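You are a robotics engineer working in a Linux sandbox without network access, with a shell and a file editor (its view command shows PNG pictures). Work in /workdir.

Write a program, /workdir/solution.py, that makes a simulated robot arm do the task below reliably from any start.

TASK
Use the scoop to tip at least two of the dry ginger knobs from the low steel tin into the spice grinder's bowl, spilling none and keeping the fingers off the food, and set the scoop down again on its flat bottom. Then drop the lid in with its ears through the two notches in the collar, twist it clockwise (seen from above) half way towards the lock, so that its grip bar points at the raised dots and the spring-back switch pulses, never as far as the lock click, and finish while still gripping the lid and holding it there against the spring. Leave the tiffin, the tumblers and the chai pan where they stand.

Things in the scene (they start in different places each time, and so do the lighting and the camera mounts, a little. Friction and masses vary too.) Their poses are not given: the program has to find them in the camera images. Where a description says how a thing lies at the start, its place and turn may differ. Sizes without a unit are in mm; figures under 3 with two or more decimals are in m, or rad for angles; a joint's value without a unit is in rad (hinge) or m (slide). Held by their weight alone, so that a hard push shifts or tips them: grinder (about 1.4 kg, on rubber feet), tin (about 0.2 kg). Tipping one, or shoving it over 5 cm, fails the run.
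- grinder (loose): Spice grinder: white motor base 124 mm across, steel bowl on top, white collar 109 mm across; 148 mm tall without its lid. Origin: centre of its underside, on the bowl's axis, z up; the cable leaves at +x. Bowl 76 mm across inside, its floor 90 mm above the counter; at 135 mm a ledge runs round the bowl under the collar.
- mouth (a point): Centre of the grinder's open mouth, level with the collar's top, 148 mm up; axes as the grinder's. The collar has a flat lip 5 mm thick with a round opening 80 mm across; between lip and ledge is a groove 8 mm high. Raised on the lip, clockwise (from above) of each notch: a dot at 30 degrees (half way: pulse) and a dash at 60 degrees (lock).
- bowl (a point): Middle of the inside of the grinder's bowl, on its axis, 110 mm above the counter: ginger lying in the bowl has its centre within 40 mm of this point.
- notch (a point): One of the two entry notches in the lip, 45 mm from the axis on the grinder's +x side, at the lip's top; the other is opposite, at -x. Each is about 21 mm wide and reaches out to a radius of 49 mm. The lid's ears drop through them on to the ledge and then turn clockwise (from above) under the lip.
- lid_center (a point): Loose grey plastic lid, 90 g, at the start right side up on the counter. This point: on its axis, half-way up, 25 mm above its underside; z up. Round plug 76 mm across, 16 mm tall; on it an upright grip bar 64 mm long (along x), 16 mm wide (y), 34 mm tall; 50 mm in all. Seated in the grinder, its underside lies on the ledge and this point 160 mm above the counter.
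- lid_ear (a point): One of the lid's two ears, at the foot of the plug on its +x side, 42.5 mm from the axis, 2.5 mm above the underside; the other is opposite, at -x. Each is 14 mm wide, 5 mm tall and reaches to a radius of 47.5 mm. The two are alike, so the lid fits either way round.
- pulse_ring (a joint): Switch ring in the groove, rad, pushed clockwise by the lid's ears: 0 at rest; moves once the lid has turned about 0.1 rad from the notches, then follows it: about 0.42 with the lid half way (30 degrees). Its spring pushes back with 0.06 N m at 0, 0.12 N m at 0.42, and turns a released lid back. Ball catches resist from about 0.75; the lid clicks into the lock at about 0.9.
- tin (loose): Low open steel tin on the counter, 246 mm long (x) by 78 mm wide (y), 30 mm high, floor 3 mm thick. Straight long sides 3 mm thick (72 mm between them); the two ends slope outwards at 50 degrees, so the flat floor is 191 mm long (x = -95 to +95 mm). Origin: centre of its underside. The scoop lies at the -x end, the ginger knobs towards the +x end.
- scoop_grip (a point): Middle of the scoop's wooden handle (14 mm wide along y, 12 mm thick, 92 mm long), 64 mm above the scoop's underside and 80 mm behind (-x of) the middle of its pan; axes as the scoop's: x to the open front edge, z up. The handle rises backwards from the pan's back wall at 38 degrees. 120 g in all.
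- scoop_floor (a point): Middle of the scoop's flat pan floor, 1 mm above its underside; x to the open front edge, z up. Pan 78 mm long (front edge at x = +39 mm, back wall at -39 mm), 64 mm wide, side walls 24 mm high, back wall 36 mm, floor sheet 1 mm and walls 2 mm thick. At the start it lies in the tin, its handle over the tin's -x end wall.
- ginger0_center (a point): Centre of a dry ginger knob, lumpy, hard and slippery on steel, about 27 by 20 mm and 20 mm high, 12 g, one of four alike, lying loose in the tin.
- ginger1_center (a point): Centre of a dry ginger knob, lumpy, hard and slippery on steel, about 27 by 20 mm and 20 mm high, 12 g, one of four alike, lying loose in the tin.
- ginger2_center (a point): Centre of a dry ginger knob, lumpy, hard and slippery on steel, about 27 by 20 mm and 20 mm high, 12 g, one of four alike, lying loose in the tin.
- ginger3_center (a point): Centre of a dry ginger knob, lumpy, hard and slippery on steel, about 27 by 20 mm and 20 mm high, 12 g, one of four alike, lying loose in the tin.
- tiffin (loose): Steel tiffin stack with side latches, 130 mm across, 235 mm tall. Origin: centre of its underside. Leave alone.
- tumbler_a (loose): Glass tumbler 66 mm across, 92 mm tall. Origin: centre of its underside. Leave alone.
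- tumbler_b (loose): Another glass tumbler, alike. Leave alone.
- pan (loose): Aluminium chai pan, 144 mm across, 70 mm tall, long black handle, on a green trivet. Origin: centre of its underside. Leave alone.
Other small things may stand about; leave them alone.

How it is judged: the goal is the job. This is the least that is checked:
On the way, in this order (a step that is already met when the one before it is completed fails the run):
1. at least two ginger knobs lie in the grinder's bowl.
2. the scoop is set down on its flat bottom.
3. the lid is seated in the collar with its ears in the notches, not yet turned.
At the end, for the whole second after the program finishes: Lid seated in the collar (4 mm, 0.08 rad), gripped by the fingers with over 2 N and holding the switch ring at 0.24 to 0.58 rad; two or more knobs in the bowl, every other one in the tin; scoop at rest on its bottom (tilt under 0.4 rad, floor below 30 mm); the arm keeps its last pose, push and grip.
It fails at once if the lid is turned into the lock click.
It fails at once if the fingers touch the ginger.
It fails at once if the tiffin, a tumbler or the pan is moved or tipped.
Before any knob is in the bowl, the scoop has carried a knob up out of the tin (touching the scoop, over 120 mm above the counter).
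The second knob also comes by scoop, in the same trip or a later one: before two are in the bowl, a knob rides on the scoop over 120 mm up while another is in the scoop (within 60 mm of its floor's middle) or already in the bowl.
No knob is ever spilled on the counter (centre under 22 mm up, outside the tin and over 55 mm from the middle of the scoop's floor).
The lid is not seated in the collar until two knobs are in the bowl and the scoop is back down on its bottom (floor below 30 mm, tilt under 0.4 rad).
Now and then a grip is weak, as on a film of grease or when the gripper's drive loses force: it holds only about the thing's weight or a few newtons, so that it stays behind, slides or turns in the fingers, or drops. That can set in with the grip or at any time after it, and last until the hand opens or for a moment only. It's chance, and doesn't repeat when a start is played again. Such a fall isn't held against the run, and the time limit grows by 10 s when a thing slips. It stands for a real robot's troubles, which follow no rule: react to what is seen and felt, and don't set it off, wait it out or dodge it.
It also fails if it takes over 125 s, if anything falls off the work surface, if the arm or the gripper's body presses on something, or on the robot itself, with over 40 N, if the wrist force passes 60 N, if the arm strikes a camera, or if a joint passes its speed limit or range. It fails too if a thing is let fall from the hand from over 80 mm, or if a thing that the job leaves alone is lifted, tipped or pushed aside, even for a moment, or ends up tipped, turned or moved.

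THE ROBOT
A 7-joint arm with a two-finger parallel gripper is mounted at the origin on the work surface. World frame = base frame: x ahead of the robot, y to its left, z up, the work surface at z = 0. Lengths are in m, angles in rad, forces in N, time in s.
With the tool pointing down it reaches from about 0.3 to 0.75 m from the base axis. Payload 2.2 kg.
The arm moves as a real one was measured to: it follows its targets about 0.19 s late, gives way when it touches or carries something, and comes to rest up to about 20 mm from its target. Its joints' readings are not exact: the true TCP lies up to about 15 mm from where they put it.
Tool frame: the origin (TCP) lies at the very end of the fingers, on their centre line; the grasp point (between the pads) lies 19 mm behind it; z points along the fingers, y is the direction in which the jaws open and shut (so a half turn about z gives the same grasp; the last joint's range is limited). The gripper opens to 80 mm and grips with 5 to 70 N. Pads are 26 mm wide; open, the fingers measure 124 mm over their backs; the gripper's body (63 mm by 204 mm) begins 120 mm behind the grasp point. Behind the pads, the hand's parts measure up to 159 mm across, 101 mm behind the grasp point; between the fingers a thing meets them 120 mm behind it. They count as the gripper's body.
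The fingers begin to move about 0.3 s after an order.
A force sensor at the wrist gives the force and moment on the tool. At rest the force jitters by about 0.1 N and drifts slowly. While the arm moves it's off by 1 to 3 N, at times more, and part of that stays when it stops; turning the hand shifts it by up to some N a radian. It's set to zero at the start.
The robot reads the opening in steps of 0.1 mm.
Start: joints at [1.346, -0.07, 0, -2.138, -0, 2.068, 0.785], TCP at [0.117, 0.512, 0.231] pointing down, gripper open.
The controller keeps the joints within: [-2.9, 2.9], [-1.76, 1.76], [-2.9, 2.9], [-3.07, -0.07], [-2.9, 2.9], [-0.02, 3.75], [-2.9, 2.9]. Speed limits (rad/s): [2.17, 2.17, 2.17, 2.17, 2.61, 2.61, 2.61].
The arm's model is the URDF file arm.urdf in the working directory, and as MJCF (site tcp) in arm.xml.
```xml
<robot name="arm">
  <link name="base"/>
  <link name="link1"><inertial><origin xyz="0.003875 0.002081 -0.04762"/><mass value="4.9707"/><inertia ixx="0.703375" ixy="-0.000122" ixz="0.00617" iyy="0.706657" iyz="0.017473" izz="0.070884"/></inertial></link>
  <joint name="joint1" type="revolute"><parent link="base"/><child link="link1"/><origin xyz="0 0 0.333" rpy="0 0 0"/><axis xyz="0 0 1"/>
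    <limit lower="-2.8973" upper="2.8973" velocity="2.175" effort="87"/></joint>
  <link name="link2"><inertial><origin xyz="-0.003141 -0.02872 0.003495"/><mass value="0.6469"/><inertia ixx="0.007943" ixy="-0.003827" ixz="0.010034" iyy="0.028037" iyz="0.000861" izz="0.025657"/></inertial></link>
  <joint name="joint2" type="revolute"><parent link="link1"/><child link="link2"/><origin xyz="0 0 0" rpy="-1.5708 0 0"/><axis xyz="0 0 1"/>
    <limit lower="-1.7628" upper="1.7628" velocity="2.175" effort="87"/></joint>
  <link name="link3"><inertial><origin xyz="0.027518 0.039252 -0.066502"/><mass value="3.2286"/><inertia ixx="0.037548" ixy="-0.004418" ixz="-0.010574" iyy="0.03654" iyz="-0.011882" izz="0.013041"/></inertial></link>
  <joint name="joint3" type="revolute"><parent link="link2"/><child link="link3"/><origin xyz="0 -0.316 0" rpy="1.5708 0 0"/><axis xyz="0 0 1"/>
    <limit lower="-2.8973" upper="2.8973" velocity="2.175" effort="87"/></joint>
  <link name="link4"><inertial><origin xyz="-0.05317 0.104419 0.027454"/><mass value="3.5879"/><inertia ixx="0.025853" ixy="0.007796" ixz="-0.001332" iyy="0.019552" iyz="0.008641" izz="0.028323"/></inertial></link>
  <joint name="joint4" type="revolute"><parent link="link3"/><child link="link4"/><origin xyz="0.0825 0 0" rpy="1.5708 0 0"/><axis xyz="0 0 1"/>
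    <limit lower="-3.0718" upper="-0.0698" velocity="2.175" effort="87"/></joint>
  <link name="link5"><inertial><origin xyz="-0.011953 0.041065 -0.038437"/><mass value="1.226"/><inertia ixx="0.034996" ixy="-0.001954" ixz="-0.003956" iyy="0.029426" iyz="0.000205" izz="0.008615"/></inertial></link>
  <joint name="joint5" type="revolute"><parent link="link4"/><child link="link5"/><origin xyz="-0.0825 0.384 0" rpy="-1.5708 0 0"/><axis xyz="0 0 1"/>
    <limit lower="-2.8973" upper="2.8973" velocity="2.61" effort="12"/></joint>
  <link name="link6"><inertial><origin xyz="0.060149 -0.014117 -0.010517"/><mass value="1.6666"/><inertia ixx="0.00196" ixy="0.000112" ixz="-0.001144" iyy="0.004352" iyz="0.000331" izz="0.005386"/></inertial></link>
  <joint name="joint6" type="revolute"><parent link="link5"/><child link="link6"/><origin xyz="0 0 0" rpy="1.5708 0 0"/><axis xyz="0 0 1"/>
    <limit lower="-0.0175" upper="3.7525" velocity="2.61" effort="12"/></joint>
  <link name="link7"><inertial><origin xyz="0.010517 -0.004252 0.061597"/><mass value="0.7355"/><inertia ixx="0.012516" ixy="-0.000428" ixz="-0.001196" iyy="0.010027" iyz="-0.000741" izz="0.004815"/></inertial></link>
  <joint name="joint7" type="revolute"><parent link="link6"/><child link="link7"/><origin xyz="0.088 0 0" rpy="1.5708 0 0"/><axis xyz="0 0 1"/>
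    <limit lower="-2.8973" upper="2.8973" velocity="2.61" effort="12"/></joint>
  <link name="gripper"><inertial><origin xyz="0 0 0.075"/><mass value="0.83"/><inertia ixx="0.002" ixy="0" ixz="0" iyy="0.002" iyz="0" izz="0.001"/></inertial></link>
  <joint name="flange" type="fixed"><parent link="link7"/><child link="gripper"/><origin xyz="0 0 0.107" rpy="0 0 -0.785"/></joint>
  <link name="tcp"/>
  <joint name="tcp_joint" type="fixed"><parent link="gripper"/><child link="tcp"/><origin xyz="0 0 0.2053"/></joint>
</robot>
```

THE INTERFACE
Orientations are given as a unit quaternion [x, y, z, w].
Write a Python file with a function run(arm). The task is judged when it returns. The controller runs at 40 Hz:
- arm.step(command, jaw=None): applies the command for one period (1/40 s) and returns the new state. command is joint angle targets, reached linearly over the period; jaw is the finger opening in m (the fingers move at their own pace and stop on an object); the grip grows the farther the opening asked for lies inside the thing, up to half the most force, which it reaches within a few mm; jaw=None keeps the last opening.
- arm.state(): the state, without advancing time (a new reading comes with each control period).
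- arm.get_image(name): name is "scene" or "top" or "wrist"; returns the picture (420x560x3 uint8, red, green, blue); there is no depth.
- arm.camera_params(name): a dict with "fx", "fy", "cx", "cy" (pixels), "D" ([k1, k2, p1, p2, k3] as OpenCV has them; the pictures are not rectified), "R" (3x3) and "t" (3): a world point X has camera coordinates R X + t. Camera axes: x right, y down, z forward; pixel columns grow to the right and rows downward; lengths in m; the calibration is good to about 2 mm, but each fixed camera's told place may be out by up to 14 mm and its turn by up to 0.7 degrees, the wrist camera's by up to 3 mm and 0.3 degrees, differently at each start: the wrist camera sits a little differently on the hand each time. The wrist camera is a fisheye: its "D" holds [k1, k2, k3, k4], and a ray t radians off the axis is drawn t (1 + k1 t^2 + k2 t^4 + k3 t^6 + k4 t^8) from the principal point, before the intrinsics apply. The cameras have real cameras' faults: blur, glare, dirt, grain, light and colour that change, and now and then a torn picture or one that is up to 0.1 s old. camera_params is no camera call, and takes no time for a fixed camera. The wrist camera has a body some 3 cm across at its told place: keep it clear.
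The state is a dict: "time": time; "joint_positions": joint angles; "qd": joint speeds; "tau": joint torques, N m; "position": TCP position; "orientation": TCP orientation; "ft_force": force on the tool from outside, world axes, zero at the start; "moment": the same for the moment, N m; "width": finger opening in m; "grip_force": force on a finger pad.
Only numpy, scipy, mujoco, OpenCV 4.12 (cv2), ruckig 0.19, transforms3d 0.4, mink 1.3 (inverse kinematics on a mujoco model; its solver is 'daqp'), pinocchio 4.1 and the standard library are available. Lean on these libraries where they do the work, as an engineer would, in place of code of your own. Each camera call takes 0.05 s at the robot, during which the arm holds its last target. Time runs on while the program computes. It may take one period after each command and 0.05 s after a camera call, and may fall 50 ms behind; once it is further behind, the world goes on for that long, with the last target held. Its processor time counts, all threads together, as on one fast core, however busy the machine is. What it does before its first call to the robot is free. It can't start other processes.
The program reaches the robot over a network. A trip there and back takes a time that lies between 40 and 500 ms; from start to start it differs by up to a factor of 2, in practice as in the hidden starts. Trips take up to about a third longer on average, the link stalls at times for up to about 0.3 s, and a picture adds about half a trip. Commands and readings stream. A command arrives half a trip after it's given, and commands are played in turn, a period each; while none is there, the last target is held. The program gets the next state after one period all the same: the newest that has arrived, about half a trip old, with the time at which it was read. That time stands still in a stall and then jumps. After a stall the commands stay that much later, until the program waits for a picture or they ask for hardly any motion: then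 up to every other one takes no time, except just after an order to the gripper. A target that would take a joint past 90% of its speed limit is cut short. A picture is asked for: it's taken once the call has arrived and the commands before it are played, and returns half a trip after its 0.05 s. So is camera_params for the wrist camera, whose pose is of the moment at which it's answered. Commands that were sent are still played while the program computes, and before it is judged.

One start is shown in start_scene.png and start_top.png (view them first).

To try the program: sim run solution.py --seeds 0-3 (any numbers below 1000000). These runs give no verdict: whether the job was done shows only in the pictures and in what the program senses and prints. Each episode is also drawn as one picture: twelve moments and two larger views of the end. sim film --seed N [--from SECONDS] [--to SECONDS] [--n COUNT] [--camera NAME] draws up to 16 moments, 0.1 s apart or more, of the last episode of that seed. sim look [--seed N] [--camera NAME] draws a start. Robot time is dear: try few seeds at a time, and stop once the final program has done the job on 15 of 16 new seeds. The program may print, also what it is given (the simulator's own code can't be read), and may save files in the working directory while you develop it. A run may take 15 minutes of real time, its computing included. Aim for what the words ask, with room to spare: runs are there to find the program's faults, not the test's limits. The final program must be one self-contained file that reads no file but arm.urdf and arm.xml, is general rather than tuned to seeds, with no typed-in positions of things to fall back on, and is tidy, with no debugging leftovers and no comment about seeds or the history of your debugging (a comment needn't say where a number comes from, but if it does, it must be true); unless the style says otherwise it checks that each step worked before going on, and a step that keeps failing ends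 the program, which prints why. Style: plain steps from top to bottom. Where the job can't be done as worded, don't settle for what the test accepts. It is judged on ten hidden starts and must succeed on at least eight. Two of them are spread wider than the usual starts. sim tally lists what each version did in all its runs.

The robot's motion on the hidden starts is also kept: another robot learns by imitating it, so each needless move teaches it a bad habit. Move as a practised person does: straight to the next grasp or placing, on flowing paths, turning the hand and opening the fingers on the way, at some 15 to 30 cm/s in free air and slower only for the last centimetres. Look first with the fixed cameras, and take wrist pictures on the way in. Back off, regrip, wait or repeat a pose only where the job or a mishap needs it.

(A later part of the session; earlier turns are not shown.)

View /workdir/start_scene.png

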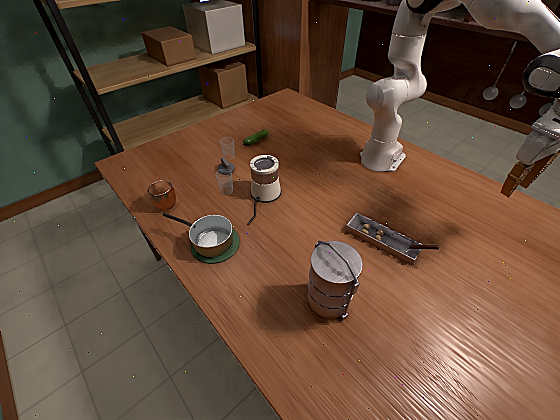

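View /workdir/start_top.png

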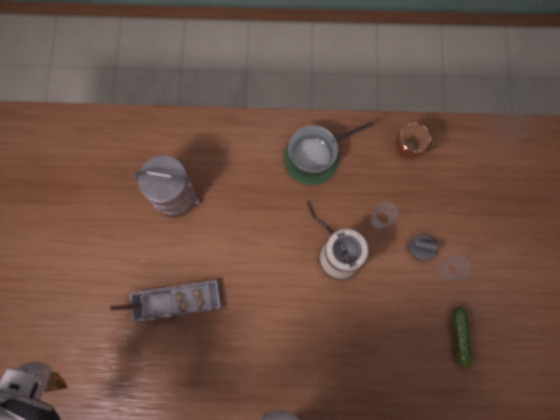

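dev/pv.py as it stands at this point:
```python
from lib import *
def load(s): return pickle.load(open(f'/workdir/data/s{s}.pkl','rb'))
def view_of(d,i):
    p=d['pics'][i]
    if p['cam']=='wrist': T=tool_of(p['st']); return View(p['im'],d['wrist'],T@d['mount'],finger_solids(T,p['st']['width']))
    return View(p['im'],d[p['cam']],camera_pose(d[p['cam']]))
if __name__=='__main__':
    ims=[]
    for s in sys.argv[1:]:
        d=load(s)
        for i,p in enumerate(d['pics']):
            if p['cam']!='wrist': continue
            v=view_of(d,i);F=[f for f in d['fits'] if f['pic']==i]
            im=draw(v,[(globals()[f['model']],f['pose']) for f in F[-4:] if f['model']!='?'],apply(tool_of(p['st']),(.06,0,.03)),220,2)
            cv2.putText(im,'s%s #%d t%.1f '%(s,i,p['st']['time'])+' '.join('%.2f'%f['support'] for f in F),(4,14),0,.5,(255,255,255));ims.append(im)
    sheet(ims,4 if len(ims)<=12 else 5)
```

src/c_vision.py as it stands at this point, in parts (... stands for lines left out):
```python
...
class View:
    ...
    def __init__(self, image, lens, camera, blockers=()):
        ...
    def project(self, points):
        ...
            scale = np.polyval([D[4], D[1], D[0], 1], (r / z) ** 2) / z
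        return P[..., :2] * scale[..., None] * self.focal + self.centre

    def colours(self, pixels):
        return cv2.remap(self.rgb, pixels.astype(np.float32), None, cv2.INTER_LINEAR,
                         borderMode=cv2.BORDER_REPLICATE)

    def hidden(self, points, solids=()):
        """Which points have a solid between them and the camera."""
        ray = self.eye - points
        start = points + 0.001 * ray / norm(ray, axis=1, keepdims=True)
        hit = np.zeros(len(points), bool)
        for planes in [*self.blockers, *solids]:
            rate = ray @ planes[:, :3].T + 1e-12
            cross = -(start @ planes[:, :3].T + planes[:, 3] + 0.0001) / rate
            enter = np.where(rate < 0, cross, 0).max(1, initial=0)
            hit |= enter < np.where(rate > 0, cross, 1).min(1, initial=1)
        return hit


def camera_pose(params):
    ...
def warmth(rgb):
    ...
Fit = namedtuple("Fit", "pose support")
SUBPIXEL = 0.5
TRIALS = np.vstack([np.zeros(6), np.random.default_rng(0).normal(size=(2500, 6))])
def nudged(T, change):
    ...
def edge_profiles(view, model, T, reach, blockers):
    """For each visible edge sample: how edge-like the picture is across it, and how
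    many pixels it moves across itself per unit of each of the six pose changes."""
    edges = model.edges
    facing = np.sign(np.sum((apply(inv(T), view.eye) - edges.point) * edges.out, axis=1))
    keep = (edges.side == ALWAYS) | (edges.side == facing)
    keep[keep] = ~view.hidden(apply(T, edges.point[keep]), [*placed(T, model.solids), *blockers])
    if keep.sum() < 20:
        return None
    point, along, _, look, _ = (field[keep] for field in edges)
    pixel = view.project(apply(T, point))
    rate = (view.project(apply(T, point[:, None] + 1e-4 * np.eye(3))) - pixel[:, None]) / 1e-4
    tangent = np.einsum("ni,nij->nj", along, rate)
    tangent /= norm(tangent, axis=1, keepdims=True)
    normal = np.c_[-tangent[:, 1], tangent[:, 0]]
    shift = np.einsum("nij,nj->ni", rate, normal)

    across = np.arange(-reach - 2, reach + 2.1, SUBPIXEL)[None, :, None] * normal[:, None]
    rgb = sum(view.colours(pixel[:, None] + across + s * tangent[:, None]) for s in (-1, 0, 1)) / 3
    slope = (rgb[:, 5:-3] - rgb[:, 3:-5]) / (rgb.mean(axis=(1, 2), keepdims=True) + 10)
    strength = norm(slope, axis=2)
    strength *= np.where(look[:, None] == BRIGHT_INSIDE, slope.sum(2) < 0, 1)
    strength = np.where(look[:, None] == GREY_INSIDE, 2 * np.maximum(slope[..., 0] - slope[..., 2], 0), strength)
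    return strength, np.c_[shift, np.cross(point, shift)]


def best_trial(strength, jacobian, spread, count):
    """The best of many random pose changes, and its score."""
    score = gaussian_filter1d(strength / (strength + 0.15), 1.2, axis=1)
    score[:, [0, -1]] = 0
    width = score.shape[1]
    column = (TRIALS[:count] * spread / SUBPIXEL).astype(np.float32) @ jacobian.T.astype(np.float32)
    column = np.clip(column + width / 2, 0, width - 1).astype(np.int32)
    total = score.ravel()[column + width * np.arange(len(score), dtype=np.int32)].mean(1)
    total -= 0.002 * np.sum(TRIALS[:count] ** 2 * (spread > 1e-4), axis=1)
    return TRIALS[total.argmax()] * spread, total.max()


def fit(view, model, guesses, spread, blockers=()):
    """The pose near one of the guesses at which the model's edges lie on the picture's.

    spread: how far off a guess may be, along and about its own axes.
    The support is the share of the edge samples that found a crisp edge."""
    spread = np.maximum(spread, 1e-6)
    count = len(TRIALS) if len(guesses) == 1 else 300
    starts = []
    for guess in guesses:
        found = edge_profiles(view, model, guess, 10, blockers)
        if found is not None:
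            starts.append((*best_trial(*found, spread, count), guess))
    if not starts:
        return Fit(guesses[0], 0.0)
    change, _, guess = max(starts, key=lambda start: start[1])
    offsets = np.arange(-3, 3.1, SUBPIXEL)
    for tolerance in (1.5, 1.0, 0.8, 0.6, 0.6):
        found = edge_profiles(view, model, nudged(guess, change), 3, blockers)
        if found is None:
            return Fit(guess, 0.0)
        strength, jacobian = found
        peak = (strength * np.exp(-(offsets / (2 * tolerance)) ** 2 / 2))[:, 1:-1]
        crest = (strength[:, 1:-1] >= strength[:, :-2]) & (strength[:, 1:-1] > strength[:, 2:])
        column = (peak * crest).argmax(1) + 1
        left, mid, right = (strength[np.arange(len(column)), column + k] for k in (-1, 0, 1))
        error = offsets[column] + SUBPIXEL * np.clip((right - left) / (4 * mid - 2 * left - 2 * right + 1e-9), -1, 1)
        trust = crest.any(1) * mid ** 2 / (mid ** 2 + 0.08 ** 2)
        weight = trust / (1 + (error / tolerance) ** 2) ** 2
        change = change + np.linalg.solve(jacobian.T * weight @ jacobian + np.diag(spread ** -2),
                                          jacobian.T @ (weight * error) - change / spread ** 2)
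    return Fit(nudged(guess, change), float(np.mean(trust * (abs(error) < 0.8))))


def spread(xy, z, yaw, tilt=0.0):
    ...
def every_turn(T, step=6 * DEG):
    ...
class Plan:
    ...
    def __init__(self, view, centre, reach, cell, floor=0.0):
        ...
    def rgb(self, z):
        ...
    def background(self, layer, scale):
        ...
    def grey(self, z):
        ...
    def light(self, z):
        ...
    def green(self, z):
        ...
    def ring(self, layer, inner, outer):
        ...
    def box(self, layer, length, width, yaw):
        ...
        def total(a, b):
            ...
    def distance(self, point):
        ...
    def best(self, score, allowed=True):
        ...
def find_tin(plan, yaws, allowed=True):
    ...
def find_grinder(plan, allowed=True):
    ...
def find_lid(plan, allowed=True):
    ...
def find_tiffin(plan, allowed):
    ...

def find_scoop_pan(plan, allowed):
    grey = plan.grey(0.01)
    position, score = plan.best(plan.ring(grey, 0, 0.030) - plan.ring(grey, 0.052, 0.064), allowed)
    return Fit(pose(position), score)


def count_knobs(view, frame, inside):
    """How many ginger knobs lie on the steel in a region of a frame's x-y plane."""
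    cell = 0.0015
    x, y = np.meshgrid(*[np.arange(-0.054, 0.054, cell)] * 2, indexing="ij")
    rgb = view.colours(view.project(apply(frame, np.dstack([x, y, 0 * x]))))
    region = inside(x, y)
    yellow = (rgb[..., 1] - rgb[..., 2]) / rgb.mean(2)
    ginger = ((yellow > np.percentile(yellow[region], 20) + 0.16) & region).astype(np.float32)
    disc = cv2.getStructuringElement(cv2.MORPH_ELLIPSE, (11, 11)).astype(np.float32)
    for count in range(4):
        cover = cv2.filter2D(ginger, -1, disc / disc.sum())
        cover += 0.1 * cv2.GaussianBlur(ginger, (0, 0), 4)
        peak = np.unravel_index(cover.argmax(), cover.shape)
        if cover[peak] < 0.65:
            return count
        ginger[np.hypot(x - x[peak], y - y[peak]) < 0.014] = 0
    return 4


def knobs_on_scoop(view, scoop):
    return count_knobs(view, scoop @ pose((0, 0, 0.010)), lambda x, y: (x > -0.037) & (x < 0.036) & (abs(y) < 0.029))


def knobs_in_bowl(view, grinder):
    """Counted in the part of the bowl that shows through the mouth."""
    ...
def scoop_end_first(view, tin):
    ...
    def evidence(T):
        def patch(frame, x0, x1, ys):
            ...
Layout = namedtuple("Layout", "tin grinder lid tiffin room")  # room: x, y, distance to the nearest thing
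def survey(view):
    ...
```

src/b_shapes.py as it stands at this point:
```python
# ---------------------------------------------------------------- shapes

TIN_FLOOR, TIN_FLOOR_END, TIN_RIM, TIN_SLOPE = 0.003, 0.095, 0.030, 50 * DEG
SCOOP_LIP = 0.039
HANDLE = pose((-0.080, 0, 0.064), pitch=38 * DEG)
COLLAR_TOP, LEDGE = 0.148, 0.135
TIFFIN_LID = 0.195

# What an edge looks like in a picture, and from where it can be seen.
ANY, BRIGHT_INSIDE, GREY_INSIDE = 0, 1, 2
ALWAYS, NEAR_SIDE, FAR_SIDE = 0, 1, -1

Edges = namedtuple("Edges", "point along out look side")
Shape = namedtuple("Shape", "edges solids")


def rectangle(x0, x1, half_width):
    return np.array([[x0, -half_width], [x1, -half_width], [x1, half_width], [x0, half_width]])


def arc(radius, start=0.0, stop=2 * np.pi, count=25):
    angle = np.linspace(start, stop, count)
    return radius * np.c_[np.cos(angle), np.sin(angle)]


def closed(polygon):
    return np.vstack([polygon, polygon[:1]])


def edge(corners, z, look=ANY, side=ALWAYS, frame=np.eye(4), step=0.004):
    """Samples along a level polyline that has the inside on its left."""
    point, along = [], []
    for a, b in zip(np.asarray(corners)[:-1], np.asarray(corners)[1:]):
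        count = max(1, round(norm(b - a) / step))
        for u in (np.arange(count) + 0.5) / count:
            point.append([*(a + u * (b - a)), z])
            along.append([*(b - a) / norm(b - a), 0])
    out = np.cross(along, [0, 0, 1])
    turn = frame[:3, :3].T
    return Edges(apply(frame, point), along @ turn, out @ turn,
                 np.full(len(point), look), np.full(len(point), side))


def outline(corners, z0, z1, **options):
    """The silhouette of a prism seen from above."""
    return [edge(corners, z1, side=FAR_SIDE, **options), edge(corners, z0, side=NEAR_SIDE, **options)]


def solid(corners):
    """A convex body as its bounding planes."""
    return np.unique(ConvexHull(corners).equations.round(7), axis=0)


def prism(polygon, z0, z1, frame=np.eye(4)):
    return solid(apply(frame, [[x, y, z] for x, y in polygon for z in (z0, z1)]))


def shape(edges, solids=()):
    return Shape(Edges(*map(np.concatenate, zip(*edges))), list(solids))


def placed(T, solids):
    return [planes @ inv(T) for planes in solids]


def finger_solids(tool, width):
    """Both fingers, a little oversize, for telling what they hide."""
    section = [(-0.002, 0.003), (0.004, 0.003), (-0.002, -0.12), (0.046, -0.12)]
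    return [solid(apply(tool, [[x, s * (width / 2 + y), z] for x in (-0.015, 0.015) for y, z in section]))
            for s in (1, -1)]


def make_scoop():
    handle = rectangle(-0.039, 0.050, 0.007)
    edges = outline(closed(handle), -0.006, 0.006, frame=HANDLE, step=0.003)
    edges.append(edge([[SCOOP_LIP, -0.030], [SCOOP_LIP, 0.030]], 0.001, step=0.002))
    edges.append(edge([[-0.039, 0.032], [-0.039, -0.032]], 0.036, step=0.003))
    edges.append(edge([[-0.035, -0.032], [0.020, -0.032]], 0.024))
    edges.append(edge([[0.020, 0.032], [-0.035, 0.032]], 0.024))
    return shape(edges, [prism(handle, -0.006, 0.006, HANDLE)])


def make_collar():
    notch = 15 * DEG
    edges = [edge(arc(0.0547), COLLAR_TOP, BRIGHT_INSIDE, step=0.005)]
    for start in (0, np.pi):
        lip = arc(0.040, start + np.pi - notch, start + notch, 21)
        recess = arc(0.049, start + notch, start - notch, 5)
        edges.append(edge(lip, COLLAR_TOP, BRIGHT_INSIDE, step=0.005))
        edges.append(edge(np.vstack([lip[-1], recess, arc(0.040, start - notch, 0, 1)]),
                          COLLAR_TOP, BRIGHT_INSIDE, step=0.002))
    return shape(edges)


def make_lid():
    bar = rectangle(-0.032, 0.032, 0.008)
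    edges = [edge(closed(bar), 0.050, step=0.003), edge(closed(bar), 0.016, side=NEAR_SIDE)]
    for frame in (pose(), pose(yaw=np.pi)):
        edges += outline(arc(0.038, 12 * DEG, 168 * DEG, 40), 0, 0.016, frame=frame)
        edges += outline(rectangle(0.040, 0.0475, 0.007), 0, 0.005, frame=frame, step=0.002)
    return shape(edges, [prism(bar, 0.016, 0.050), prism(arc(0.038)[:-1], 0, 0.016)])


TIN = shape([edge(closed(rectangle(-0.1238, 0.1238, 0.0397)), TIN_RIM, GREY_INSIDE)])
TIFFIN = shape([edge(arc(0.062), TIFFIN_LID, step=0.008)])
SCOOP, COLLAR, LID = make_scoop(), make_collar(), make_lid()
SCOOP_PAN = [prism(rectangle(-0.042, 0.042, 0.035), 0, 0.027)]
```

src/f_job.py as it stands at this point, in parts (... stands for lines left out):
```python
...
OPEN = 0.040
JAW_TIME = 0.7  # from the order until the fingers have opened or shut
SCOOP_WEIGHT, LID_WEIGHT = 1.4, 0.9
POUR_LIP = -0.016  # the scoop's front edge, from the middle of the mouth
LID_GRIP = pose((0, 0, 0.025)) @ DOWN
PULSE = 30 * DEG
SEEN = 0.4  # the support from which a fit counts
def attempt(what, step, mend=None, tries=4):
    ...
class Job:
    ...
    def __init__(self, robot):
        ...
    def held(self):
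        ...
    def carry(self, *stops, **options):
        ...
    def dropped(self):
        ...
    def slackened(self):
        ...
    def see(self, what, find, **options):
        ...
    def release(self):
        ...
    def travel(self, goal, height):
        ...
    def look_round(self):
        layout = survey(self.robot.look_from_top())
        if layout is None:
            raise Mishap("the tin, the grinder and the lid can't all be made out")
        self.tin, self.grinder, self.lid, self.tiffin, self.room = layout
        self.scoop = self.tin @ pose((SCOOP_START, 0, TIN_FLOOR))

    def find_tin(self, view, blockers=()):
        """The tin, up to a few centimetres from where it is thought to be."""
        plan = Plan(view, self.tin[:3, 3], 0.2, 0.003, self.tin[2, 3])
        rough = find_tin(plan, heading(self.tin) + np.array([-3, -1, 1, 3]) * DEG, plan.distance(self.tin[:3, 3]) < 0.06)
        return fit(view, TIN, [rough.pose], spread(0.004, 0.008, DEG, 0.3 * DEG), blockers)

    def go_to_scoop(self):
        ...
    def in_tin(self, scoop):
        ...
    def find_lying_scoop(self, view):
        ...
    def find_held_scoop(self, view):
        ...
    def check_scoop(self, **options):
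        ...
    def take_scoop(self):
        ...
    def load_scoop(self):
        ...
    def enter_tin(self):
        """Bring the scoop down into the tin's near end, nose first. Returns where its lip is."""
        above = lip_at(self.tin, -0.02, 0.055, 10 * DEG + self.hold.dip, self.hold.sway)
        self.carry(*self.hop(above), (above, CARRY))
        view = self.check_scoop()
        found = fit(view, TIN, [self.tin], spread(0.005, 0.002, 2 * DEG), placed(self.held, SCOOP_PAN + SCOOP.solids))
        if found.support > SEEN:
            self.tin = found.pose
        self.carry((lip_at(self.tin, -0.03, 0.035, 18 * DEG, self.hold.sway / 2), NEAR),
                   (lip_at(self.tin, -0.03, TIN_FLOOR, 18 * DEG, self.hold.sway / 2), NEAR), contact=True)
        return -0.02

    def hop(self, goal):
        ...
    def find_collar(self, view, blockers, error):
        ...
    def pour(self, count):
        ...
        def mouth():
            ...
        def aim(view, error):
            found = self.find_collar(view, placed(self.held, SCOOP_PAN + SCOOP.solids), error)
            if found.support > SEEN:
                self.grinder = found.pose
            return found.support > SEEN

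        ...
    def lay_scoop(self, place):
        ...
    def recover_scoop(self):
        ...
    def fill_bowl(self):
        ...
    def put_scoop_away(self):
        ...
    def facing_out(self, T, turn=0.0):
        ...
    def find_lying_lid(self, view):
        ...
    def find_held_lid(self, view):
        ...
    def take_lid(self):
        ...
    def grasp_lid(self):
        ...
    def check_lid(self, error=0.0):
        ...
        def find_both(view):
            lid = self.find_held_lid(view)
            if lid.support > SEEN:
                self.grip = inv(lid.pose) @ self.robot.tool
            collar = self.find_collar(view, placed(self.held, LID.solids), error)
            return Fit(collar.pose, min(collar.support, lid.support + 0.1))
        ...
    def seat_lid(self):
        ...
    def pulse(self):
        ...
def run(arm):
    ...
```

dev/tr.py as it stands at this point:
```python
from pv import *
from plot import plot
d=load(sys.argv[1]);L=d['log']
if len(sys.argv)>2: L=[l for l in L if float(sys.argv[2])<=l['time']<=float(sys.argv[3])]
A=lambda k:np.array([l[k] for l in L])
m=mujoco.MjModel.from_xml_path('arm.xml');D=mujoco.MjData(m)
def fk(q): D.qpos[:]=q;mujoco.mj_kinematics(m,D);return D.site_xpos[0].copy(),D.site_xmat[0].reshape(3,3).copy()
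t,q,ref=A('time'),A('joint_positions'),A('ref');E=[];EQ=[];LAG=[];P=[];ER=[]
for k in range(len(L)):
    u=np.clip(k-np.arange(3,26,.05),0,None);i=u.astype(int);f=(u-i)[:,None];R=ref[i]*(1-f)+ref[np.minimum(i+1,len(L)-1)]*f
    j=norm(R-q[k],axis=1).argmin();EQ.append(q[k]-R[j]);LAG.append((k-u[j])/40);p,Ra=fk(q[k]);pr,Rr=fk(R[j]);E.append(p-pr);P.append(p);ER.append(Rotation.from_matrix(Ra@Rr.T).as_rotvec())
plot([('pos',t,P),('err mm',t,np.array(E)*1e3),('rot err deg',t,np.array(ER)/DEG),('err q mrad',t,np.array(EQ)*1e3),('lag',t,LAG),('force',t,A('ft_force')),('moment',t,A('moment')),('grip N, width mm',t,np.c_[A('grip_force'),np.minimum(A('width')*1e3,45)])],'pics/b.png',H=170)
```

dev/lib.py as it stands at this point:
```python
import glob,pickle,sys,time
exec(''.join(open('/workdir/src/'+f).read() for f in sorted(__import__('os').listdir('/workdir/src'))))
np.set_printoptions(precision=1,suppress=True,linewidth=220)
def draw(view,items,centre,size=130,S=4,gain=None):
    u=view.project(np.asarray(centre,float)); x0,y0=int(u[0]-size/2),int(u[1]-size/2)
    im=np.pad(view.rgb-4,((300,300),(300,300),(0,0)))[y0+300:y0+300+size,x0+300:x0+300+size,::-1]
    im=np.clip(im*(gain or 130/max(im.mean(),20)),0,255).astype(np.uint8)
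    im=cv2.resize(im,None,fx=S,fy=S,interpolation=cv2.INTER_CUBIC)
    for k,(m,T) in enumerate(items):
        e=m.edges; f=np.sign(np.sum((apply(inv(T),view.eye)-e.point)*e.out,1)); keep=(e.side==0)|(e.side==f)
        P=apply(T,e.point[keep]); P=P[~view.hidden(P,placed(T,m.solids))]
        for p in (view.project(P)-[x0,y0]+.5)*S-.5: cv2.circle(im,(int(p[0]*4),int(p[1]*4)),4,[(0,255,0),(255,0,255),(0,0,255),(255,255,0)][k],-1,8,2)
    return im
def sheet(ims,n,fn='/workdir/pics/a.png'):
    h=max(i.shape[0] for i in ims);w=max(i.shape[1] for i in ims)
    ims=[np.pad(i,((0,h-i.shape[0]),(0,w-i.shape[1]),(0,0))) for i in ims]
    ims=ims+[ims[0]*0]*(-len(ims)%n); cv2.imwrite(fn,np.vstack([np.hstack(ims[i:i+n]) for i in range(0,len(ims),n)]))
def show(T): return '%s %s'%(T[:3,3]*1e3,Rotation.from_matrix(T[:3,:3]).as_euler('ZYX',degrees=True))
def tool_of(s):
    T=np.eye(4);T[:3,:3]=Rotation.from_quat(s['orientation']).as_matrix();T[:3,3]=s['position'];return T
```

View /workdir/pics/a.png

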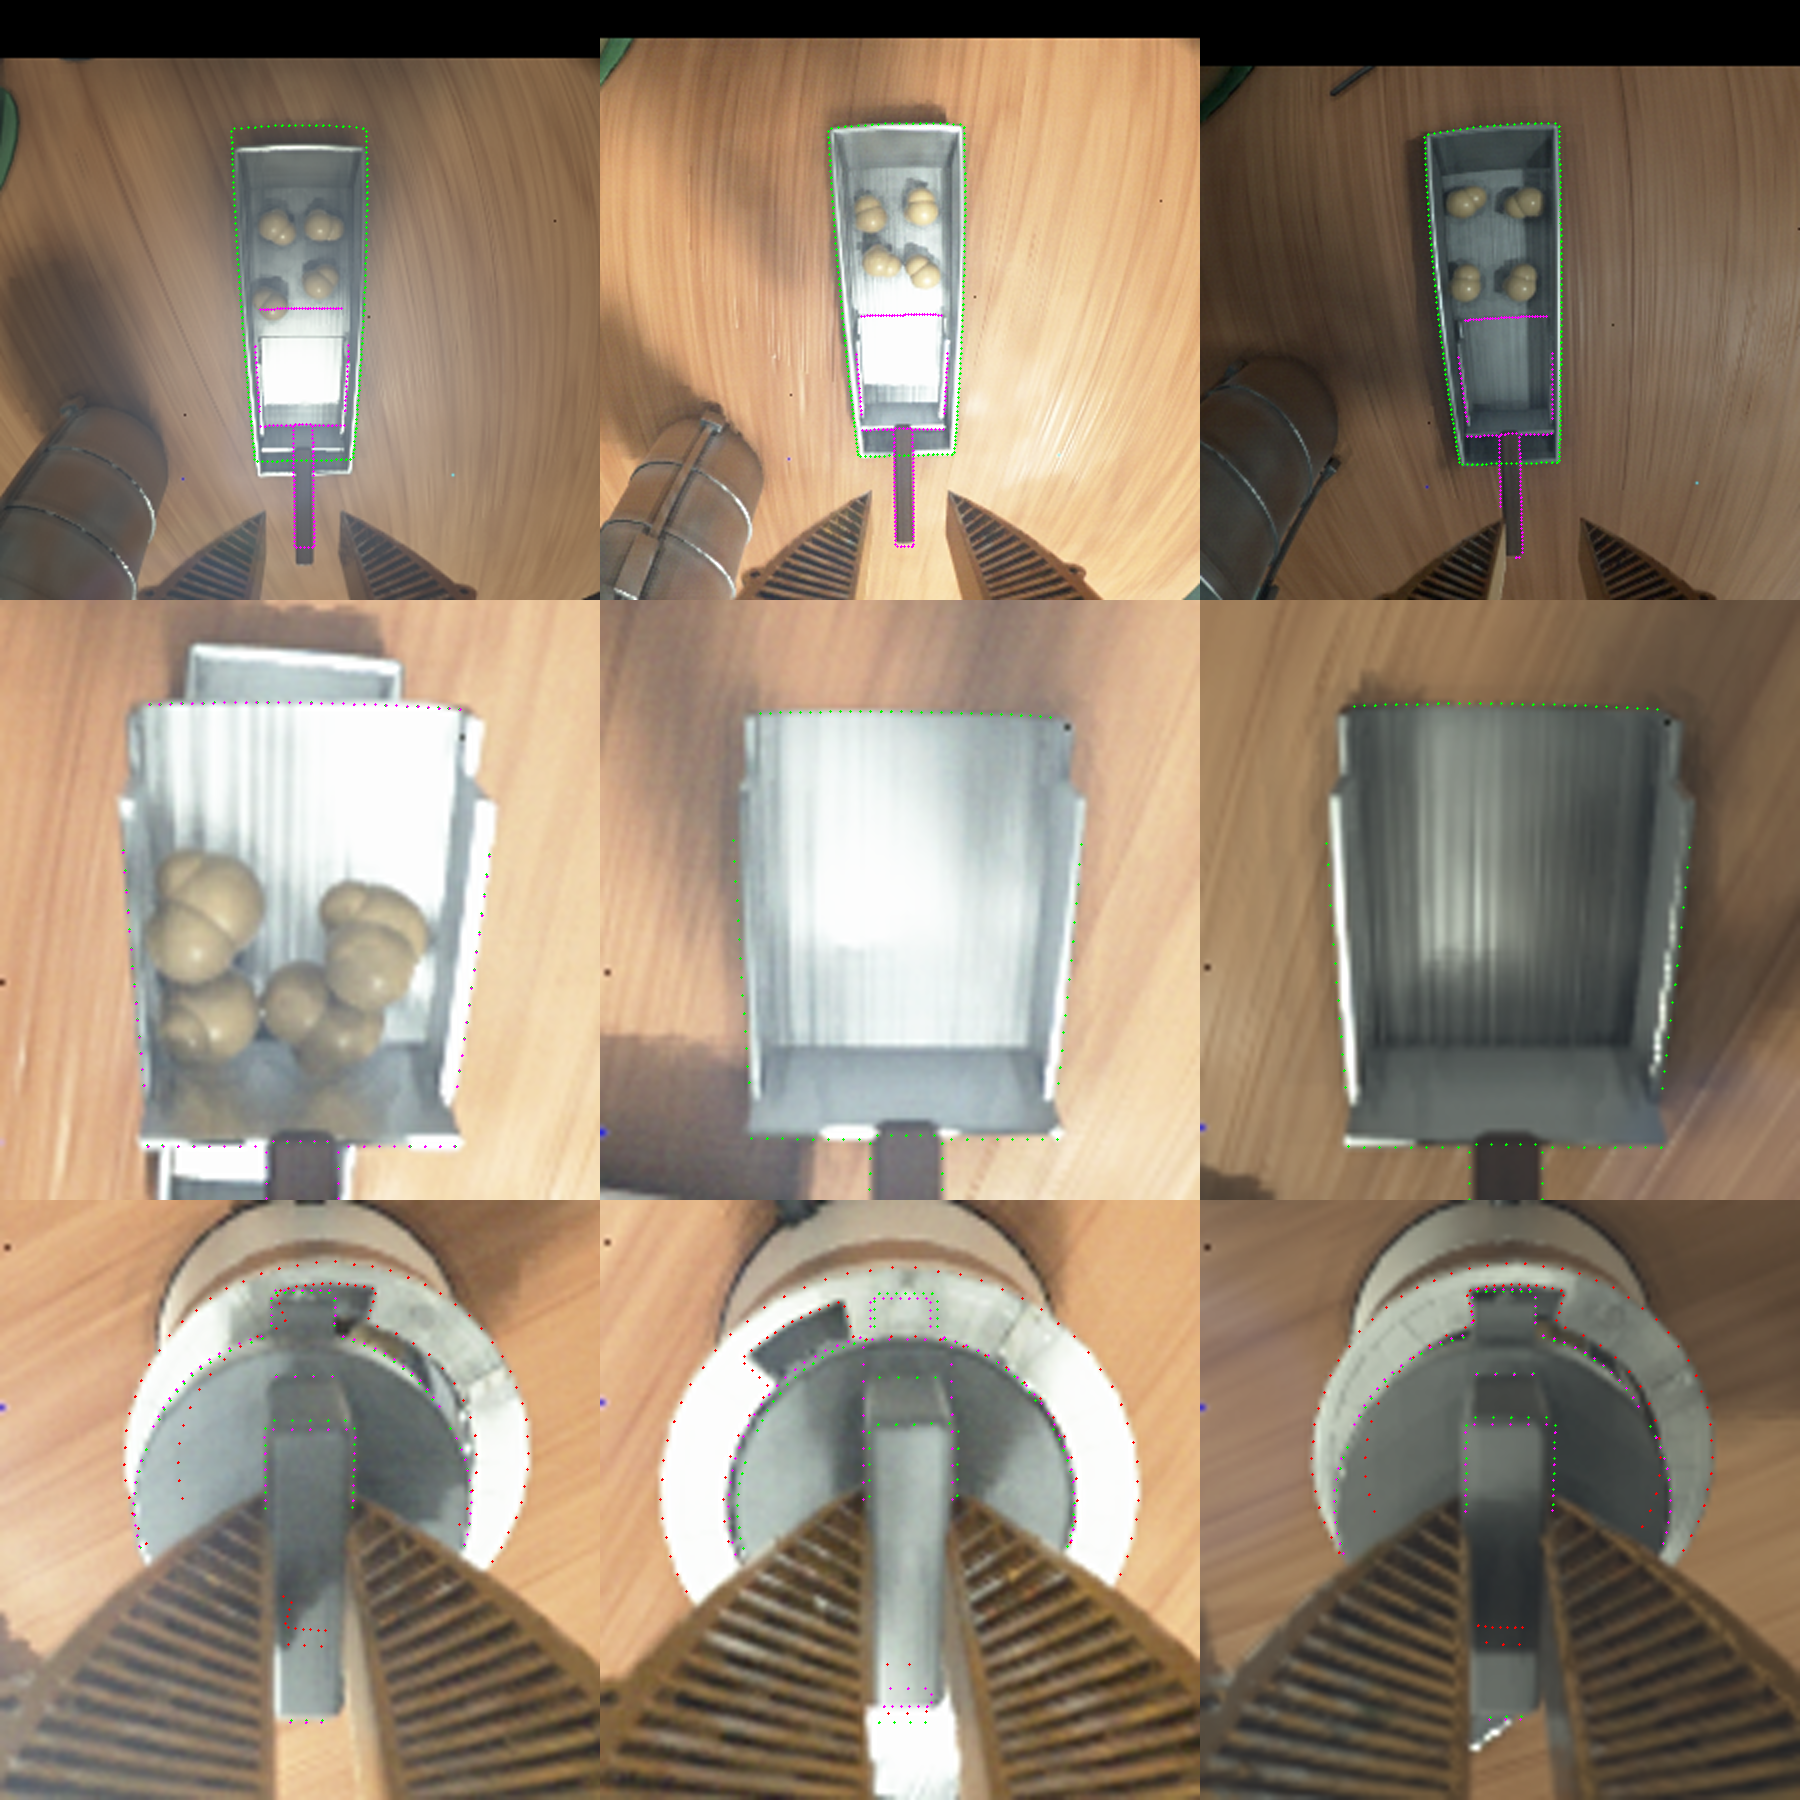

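```bash
cd /workdir; python - <<'E'
s=open('src/c_vision.py').read()
s=s.replace('''    strength = np.where(look[:, None] == GREY_INSIDE, 2 * np.maximum(slope[..., 0] - slope[..., 2], 0), strength)
    return strength, np.c_''','''    to_wood = np.maximum(slope[..., 0] - slope[..., 2], 0) * 1.5 + np.maximum(-slope[..., 2], 0) * 0.5
    strength = np.where(look[:, None] == GREY_INSIDE, to_wood, strength)
    return strength / view.texture(pixel), np.c_''')
s=s.replace('''    def hidden(self''','''    def texture(self, pixels):
        """The contrast that an edge near these pixels must have to stand out from grain and noise."""
        (x0, y0), (x1, y1) = np.clip([pixels.min(0) - 12, pixels.max(0) + 12], 0, self.rgb.shape[1::-1]).astype(int)
        patch = self.rgb[y0:y1:2, x0:x1]
        slope = norm(np.diff(patch, axis=1), axis=2) / (patch[:, 1:, 1] + 10)
        return np.clip(2 * np.median(slope), 0.03, 0.1) if slope.size else 0.1

    def hidden(self''')
s=s.replace("strength / (strength + 0.15)","strength / (strength + 2)").replace("mid ** 2 / (mid ** 2 + 0.08 ** 2)","mid ** 2 / (mid ** 2 + 1)")
s=s.replace('''    keep[keep] = ~view.hidden(apply(T, edges.point[keep]), [*placed(T, model.solids), *blockers])
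''','''    keep[keep] = view.shows(apply(T, edges.point[keep]), [*placed(T, model.solids), *blockers])
''')
s=s.replace('''    def hidden(self, points, solids=()):
        """Which points have a solid between them and the camera."""''','''    def shows(self, points, solids=()):
        """Which points are in the picture, with no solid between them and the camera."""''')
s=s.replace("        hit = np.zeros(len(points), bool)\n","        pixels = self.project(points)\n        hit = np.any((pixels < 3) | (pixels > np.subtract(self.rgb.shape[1::-1], 4)), axis=1)\n").replace("        return hit\n","        return ~hit\n")
a=s.index("    yellow = (rgb");b=s.index("    disc = cv2")
s=s[:a]+'''    yellow = (0.4 * rgb[..., 0] + 0.6 * rgb[..., 1] - rgb[..., 2]) / rgb.mean(2)
    steel, most = np.percentile(yellow[region], (25, 96))
    ginger = ((yellow > steel + max(0.09, 0.45 * (most - steel))) & region).astype(np.float32)
'''+s[b:]
open('src/c_vision.py','w').write(s)
s=open('src/b_shapes.py').read()
a=s.index("    edges.append(edge([[-0.035");b=s.index("    return shape(edges, [prism(handle")
s=s[:a]+'''    edges.append(edge([[-0.037, 0.028], [-0.037, -0.028]], 0.001, side=FAR_SIDE))
    edges.append(edge([[-0.035, -0.0317], [0.024, -0.0317]], 0.024))
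    edges.append(edge([[0.024, 0.0317], [-0.035, 0.0317]], 0.024))
'''+s[b:]
s=s.replace("rectangle(-0.032, 0.032, 0.008)","rectangle(-0.0315, 0.0315, 0.0076)").replace("arc(0.038, 12","arc(0.0378, 12").replace("rectangle(0.040, 0.0475, 0.007)","rectangle(0.040, 0.0472, 0.0067)")
s=s.replace("prism(bar, 0.016, 0.050), prism(arc(0.038)[:-1], 0, 0.016)]","prism(bar, 0.016, 0.050), prism(arc(0.0378)[:-1], 0, 0.016)]")
s=s.replace('''TIN = shape([edge(closed(rectangle(-0.1238, 0.1238, 0.0397)), TIN_RIM, GREY_INSIDE)])''','''def make_tin():
    corners = closed(rectangle(-0.1238, 0.1238, 0.0397))
    return shape([edge(corners[k:k + 2], TIN_RIM, GREY_INSIDE, step=0.002 if k % 2 else 0.005) for k in range(4)])


TIN = make_tin()''')
s=s.replace("SCOOP_PAN = [prism(rectangle(-0.042, 0.042, 0.035), 0, 0.027)]","""# What a held thing hides of the collar, with a margin.
SCOOP_COVER = [prism(rectangle(-0.042, 0.044, 0.036), 0, 0.027), *SCOOP.solids]
LID_COVER = [prism(arc(0.0395)[:-1], 0, 0.016), prism(rectangle(-0.049, 0.049, 0.0085), 0, 0.005),
             prism(rectangle(-0.034, 0.034, 0.010), 0, 0.051)]""")
open('src/b_shapes.py','w').write(s)
s=open('src/f_job.py').read()
s=s.replace("SCOOP_PAN + SCOOP.solids","SCOOP_COVER").replace("placed(self.held, LID.solids)","placed(self.held, LID_COVER)")
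s=s.replace('''        return fit(view, TIN, [rough.pose], spread(0.004, 0.008, DEG, 0.3 * DEG), blockers)''','''        guesses = [rough.pose @ pose((x, 0, z)) for x in np.arange(-0.024, 0.025, 0.008) for z in (-0.008, 0.008)]
        return fit(view, TIN, guesses, spread(0.004, 0.007, DEG, 0.3 * DEG))''').replace("def find_tin(self, view, blockers=())","def find_tin(self, view)")
open('src/f_job.py','w').write(s)
E
sed -i 's/P\[~view.hidden(P,placed(T,m.solids))\]/P[view.shows(P,placed(T,m.solids))]/' dev/lib.py
cat > dev/t6.py <<'E'
from pv import *
ims=[]
for s,i in [(2,1),(2,7),(2,14),(0,1),(1,1)]:
    d=load(s);v=view_of(d,i);j=Job(None);j.tin=[f for f in d['fits'] if f['model']=='TIN'][0]['pose'];f=j.find_tin(v);j.tin=f.pose;j.scoop=f.pose@pose((-.052,0,.003));j.grinder=pose();g=j.find_lying_scoop(v)
    print(s,i,show(f.pose),'%.2f'%f.support,show(inv(f.pose)@g.pose),'%.2f'%g.support);ims.append(draw(v,[(TIN,f.pose),(SCOOP,g.pose)],apply(f.pose,(0,0,0)),240,2))
src=open('src/c_vision.py').read();a=src.index('def count_knobs');b=src.index('def knobs_on_scoop')
exec(src[a:b].replace("    disc =","    DBG.append((rgb,ginger.copy()))\n    disc ="));DBG=[];K=[]
for s in (0,1,2):
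    d=load(s)
    for i,p in enumerate(d['pics']):
        F=[f for f in d['fits'] if f['pic']==i];S=[f for f in F if f['model']=='SCOOP'];C=[f for f in F if f['model']=='COLLAR']
        if len(S)==2 and S[0]['support']>.4 and p['st']['width']<.02:
            v=view_of(d,i);n=[knobs_on_scoop(v,S[0]['pose'])]
            if C and n[0]==0: n.append(knobs_in_bowl(v,C[-1]['pose']))
            for (rgb,g),c in zip(DBG[-len(n):],n):
                im=cv2.resize(np.hstack([rgb[...,::-1].clip(0,255),np.dstack([g*255]*3)]).astype(np.uint8),None,fx=3,fy=3);cv2.putText(im,f's{s}#{i} n={c}',(2,14),0,.5,(0,0,255));K.append(im)
sheet(ims,5);sheet(K,4,'pics/b.png')
E
python dev/t6.py
```

View /workdir/pics/b.png

```text
2 1 [536.8 254.7   7.7] [75.9 -0.2 -0.1] 0.93 [31.4 -1.   4.1] [ 0.4 -1.1 -0. ] 0.49
2 7 [536.3 254.    8.4] [75.8 -0.3 -0. ] 0.94 [50.8 -1.4  1.9] [0.3 0.  0. ] 0.48
2 14 [536.5 254.4   8.1] [75.8 -0.2 -0. ] 0.94 [59.  -0.7  3.8] [0.1 1.3 0. ] 0.47
0 1 [501.5 192.7   9. ] [99.1 -0.3 -0. ] 0.93 [ 132.4 -186.8    3. ] [115.9  -0.1   0.2] 0.36
1 1 [540.3 312.7   9.2] [88.1 -0.2  0. ] 0.93 [-38.6   4.5   4.4] [ 0.7 -0.3 -0. ] 0.32
Traceback (most recent call last):
  File "/workdir/dev/t6.py", line 17, in <module>
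    sheet(ims,5);sheet(K,4,'pics/b.png')
                 ~~~~~^^^^^^^^^^^^^^^^^^
  File "/workdir/dev/lib.py", line 15, in sheet
    h=max(i.shape[0] for i in ims);w=max(i.shape[1] for i in ims)
ValueError: max() iterable argument is empty
```

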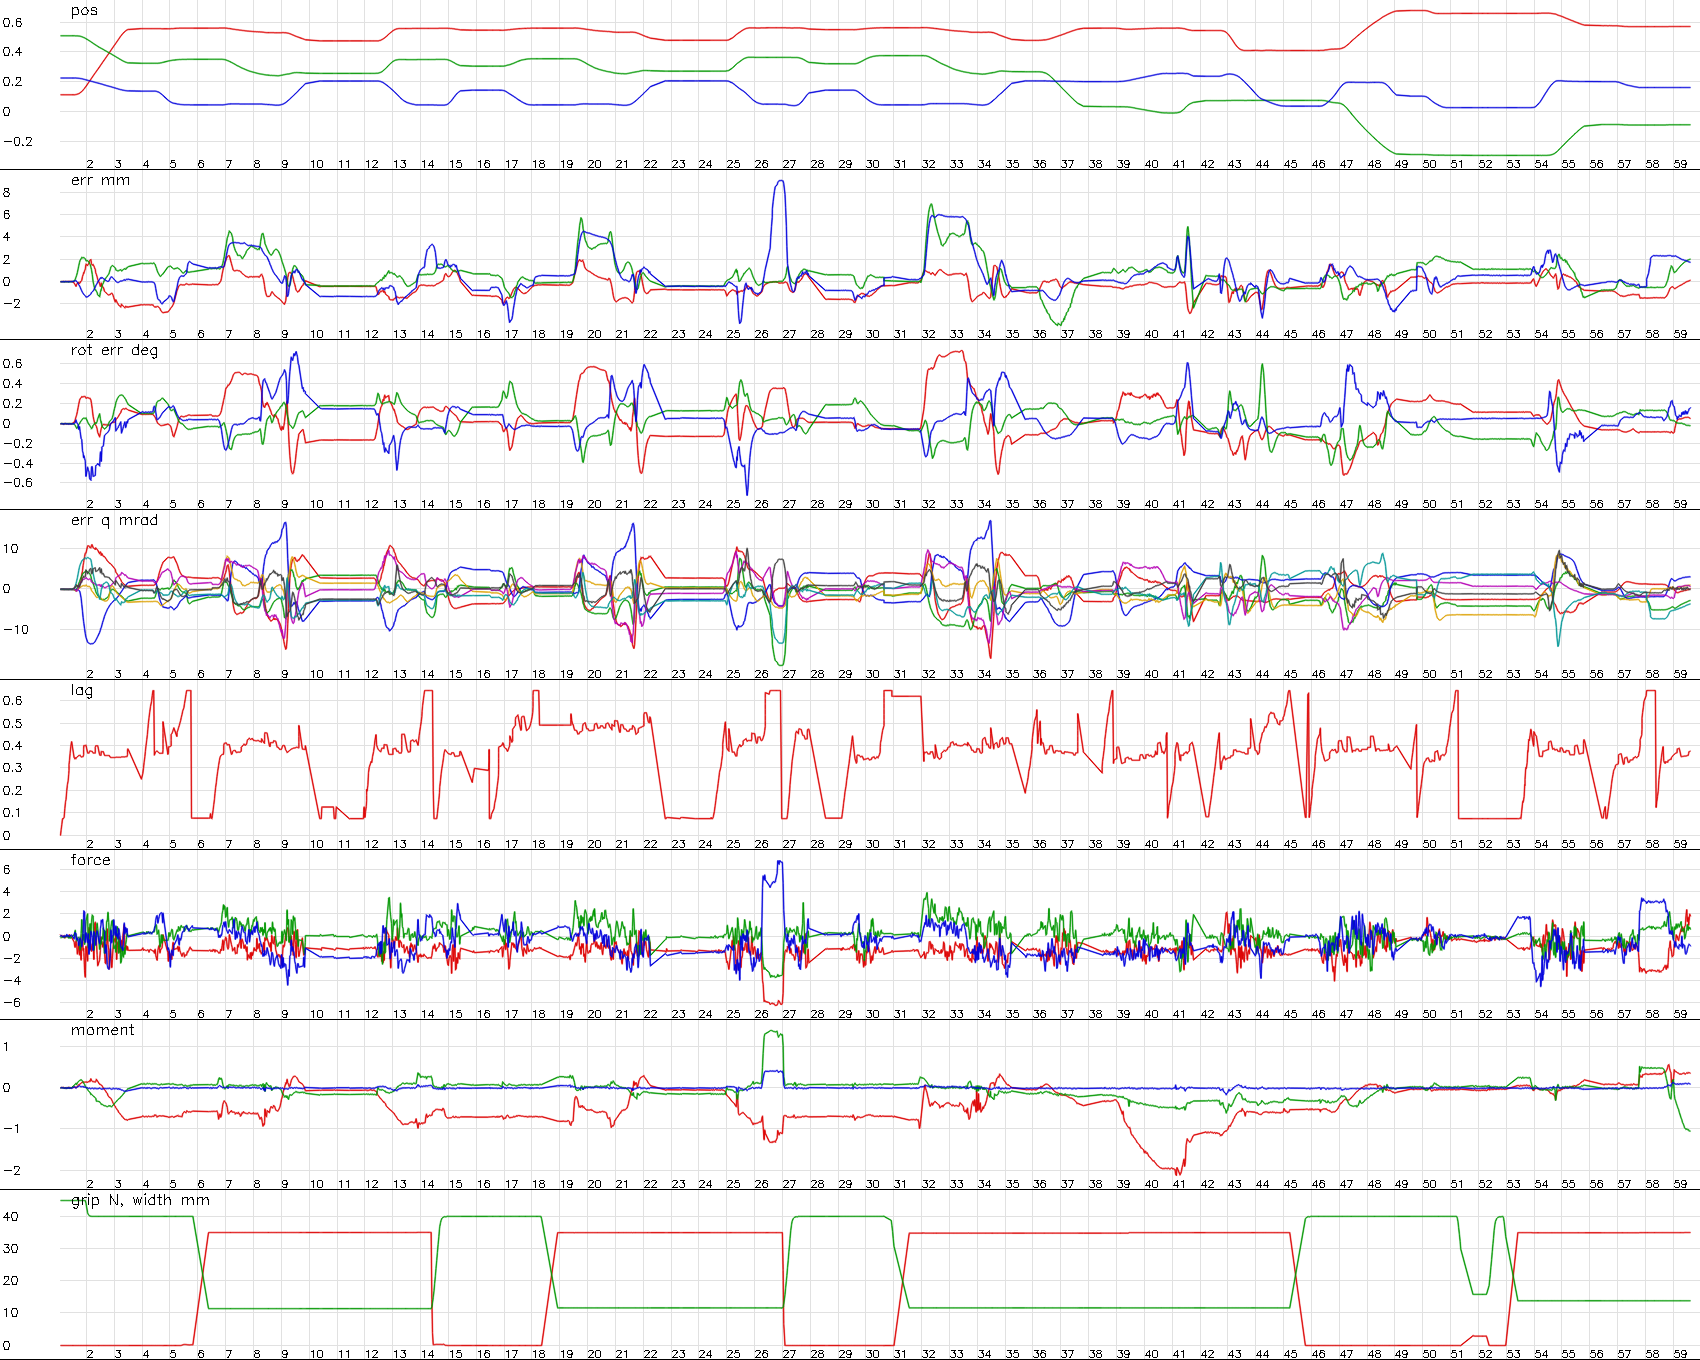

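```bash
cd /workdir; sed -i "s/j.tin=\[f for f in d\['fits'\] if f\['model'\]=='TIN'\]\[0\]/j.tin=[f for f in d['fits'] if f['model']=='TIN'][1]/; s/b=src.index('def knobs_on_scoop')/b=src.index('def scoop_end_first')/" dev/t6.py; python dev/t6.py
```

View /workdir/pics/b.png

```text
2 1 [536.8 254.7   7.6] [-104.1    0.2    0. ] 0.94 [-54.7   0.9   2.9] [-0.4 -0.  -0. ] 0.87
2 7 [536.2 254.    8.7] [-104.2    0.3    0. ] 0.93 [-52.1   0.9   3.2] [ 0.4 -0.   0. ] 0.66
2 14 [536.4 254.5   8.2] [-104.1    0.2    0. ] 0.93 [-57.7  -0.1   3.3] [1.5 0.  0. ] 0.69
0 1 [501.5 192.8   9. ] [-80.9   0.3   0. ] 0.93 [-51.6   1.6   3. ] [-1. -0. -0.] 0.71
1 1 [540.3 312.8   9.3] [-91.9   0.2  -0. ] 0.92 [-52.7  -1.9   2.8] [ 0.5 -0.   0. ] 0.62
```

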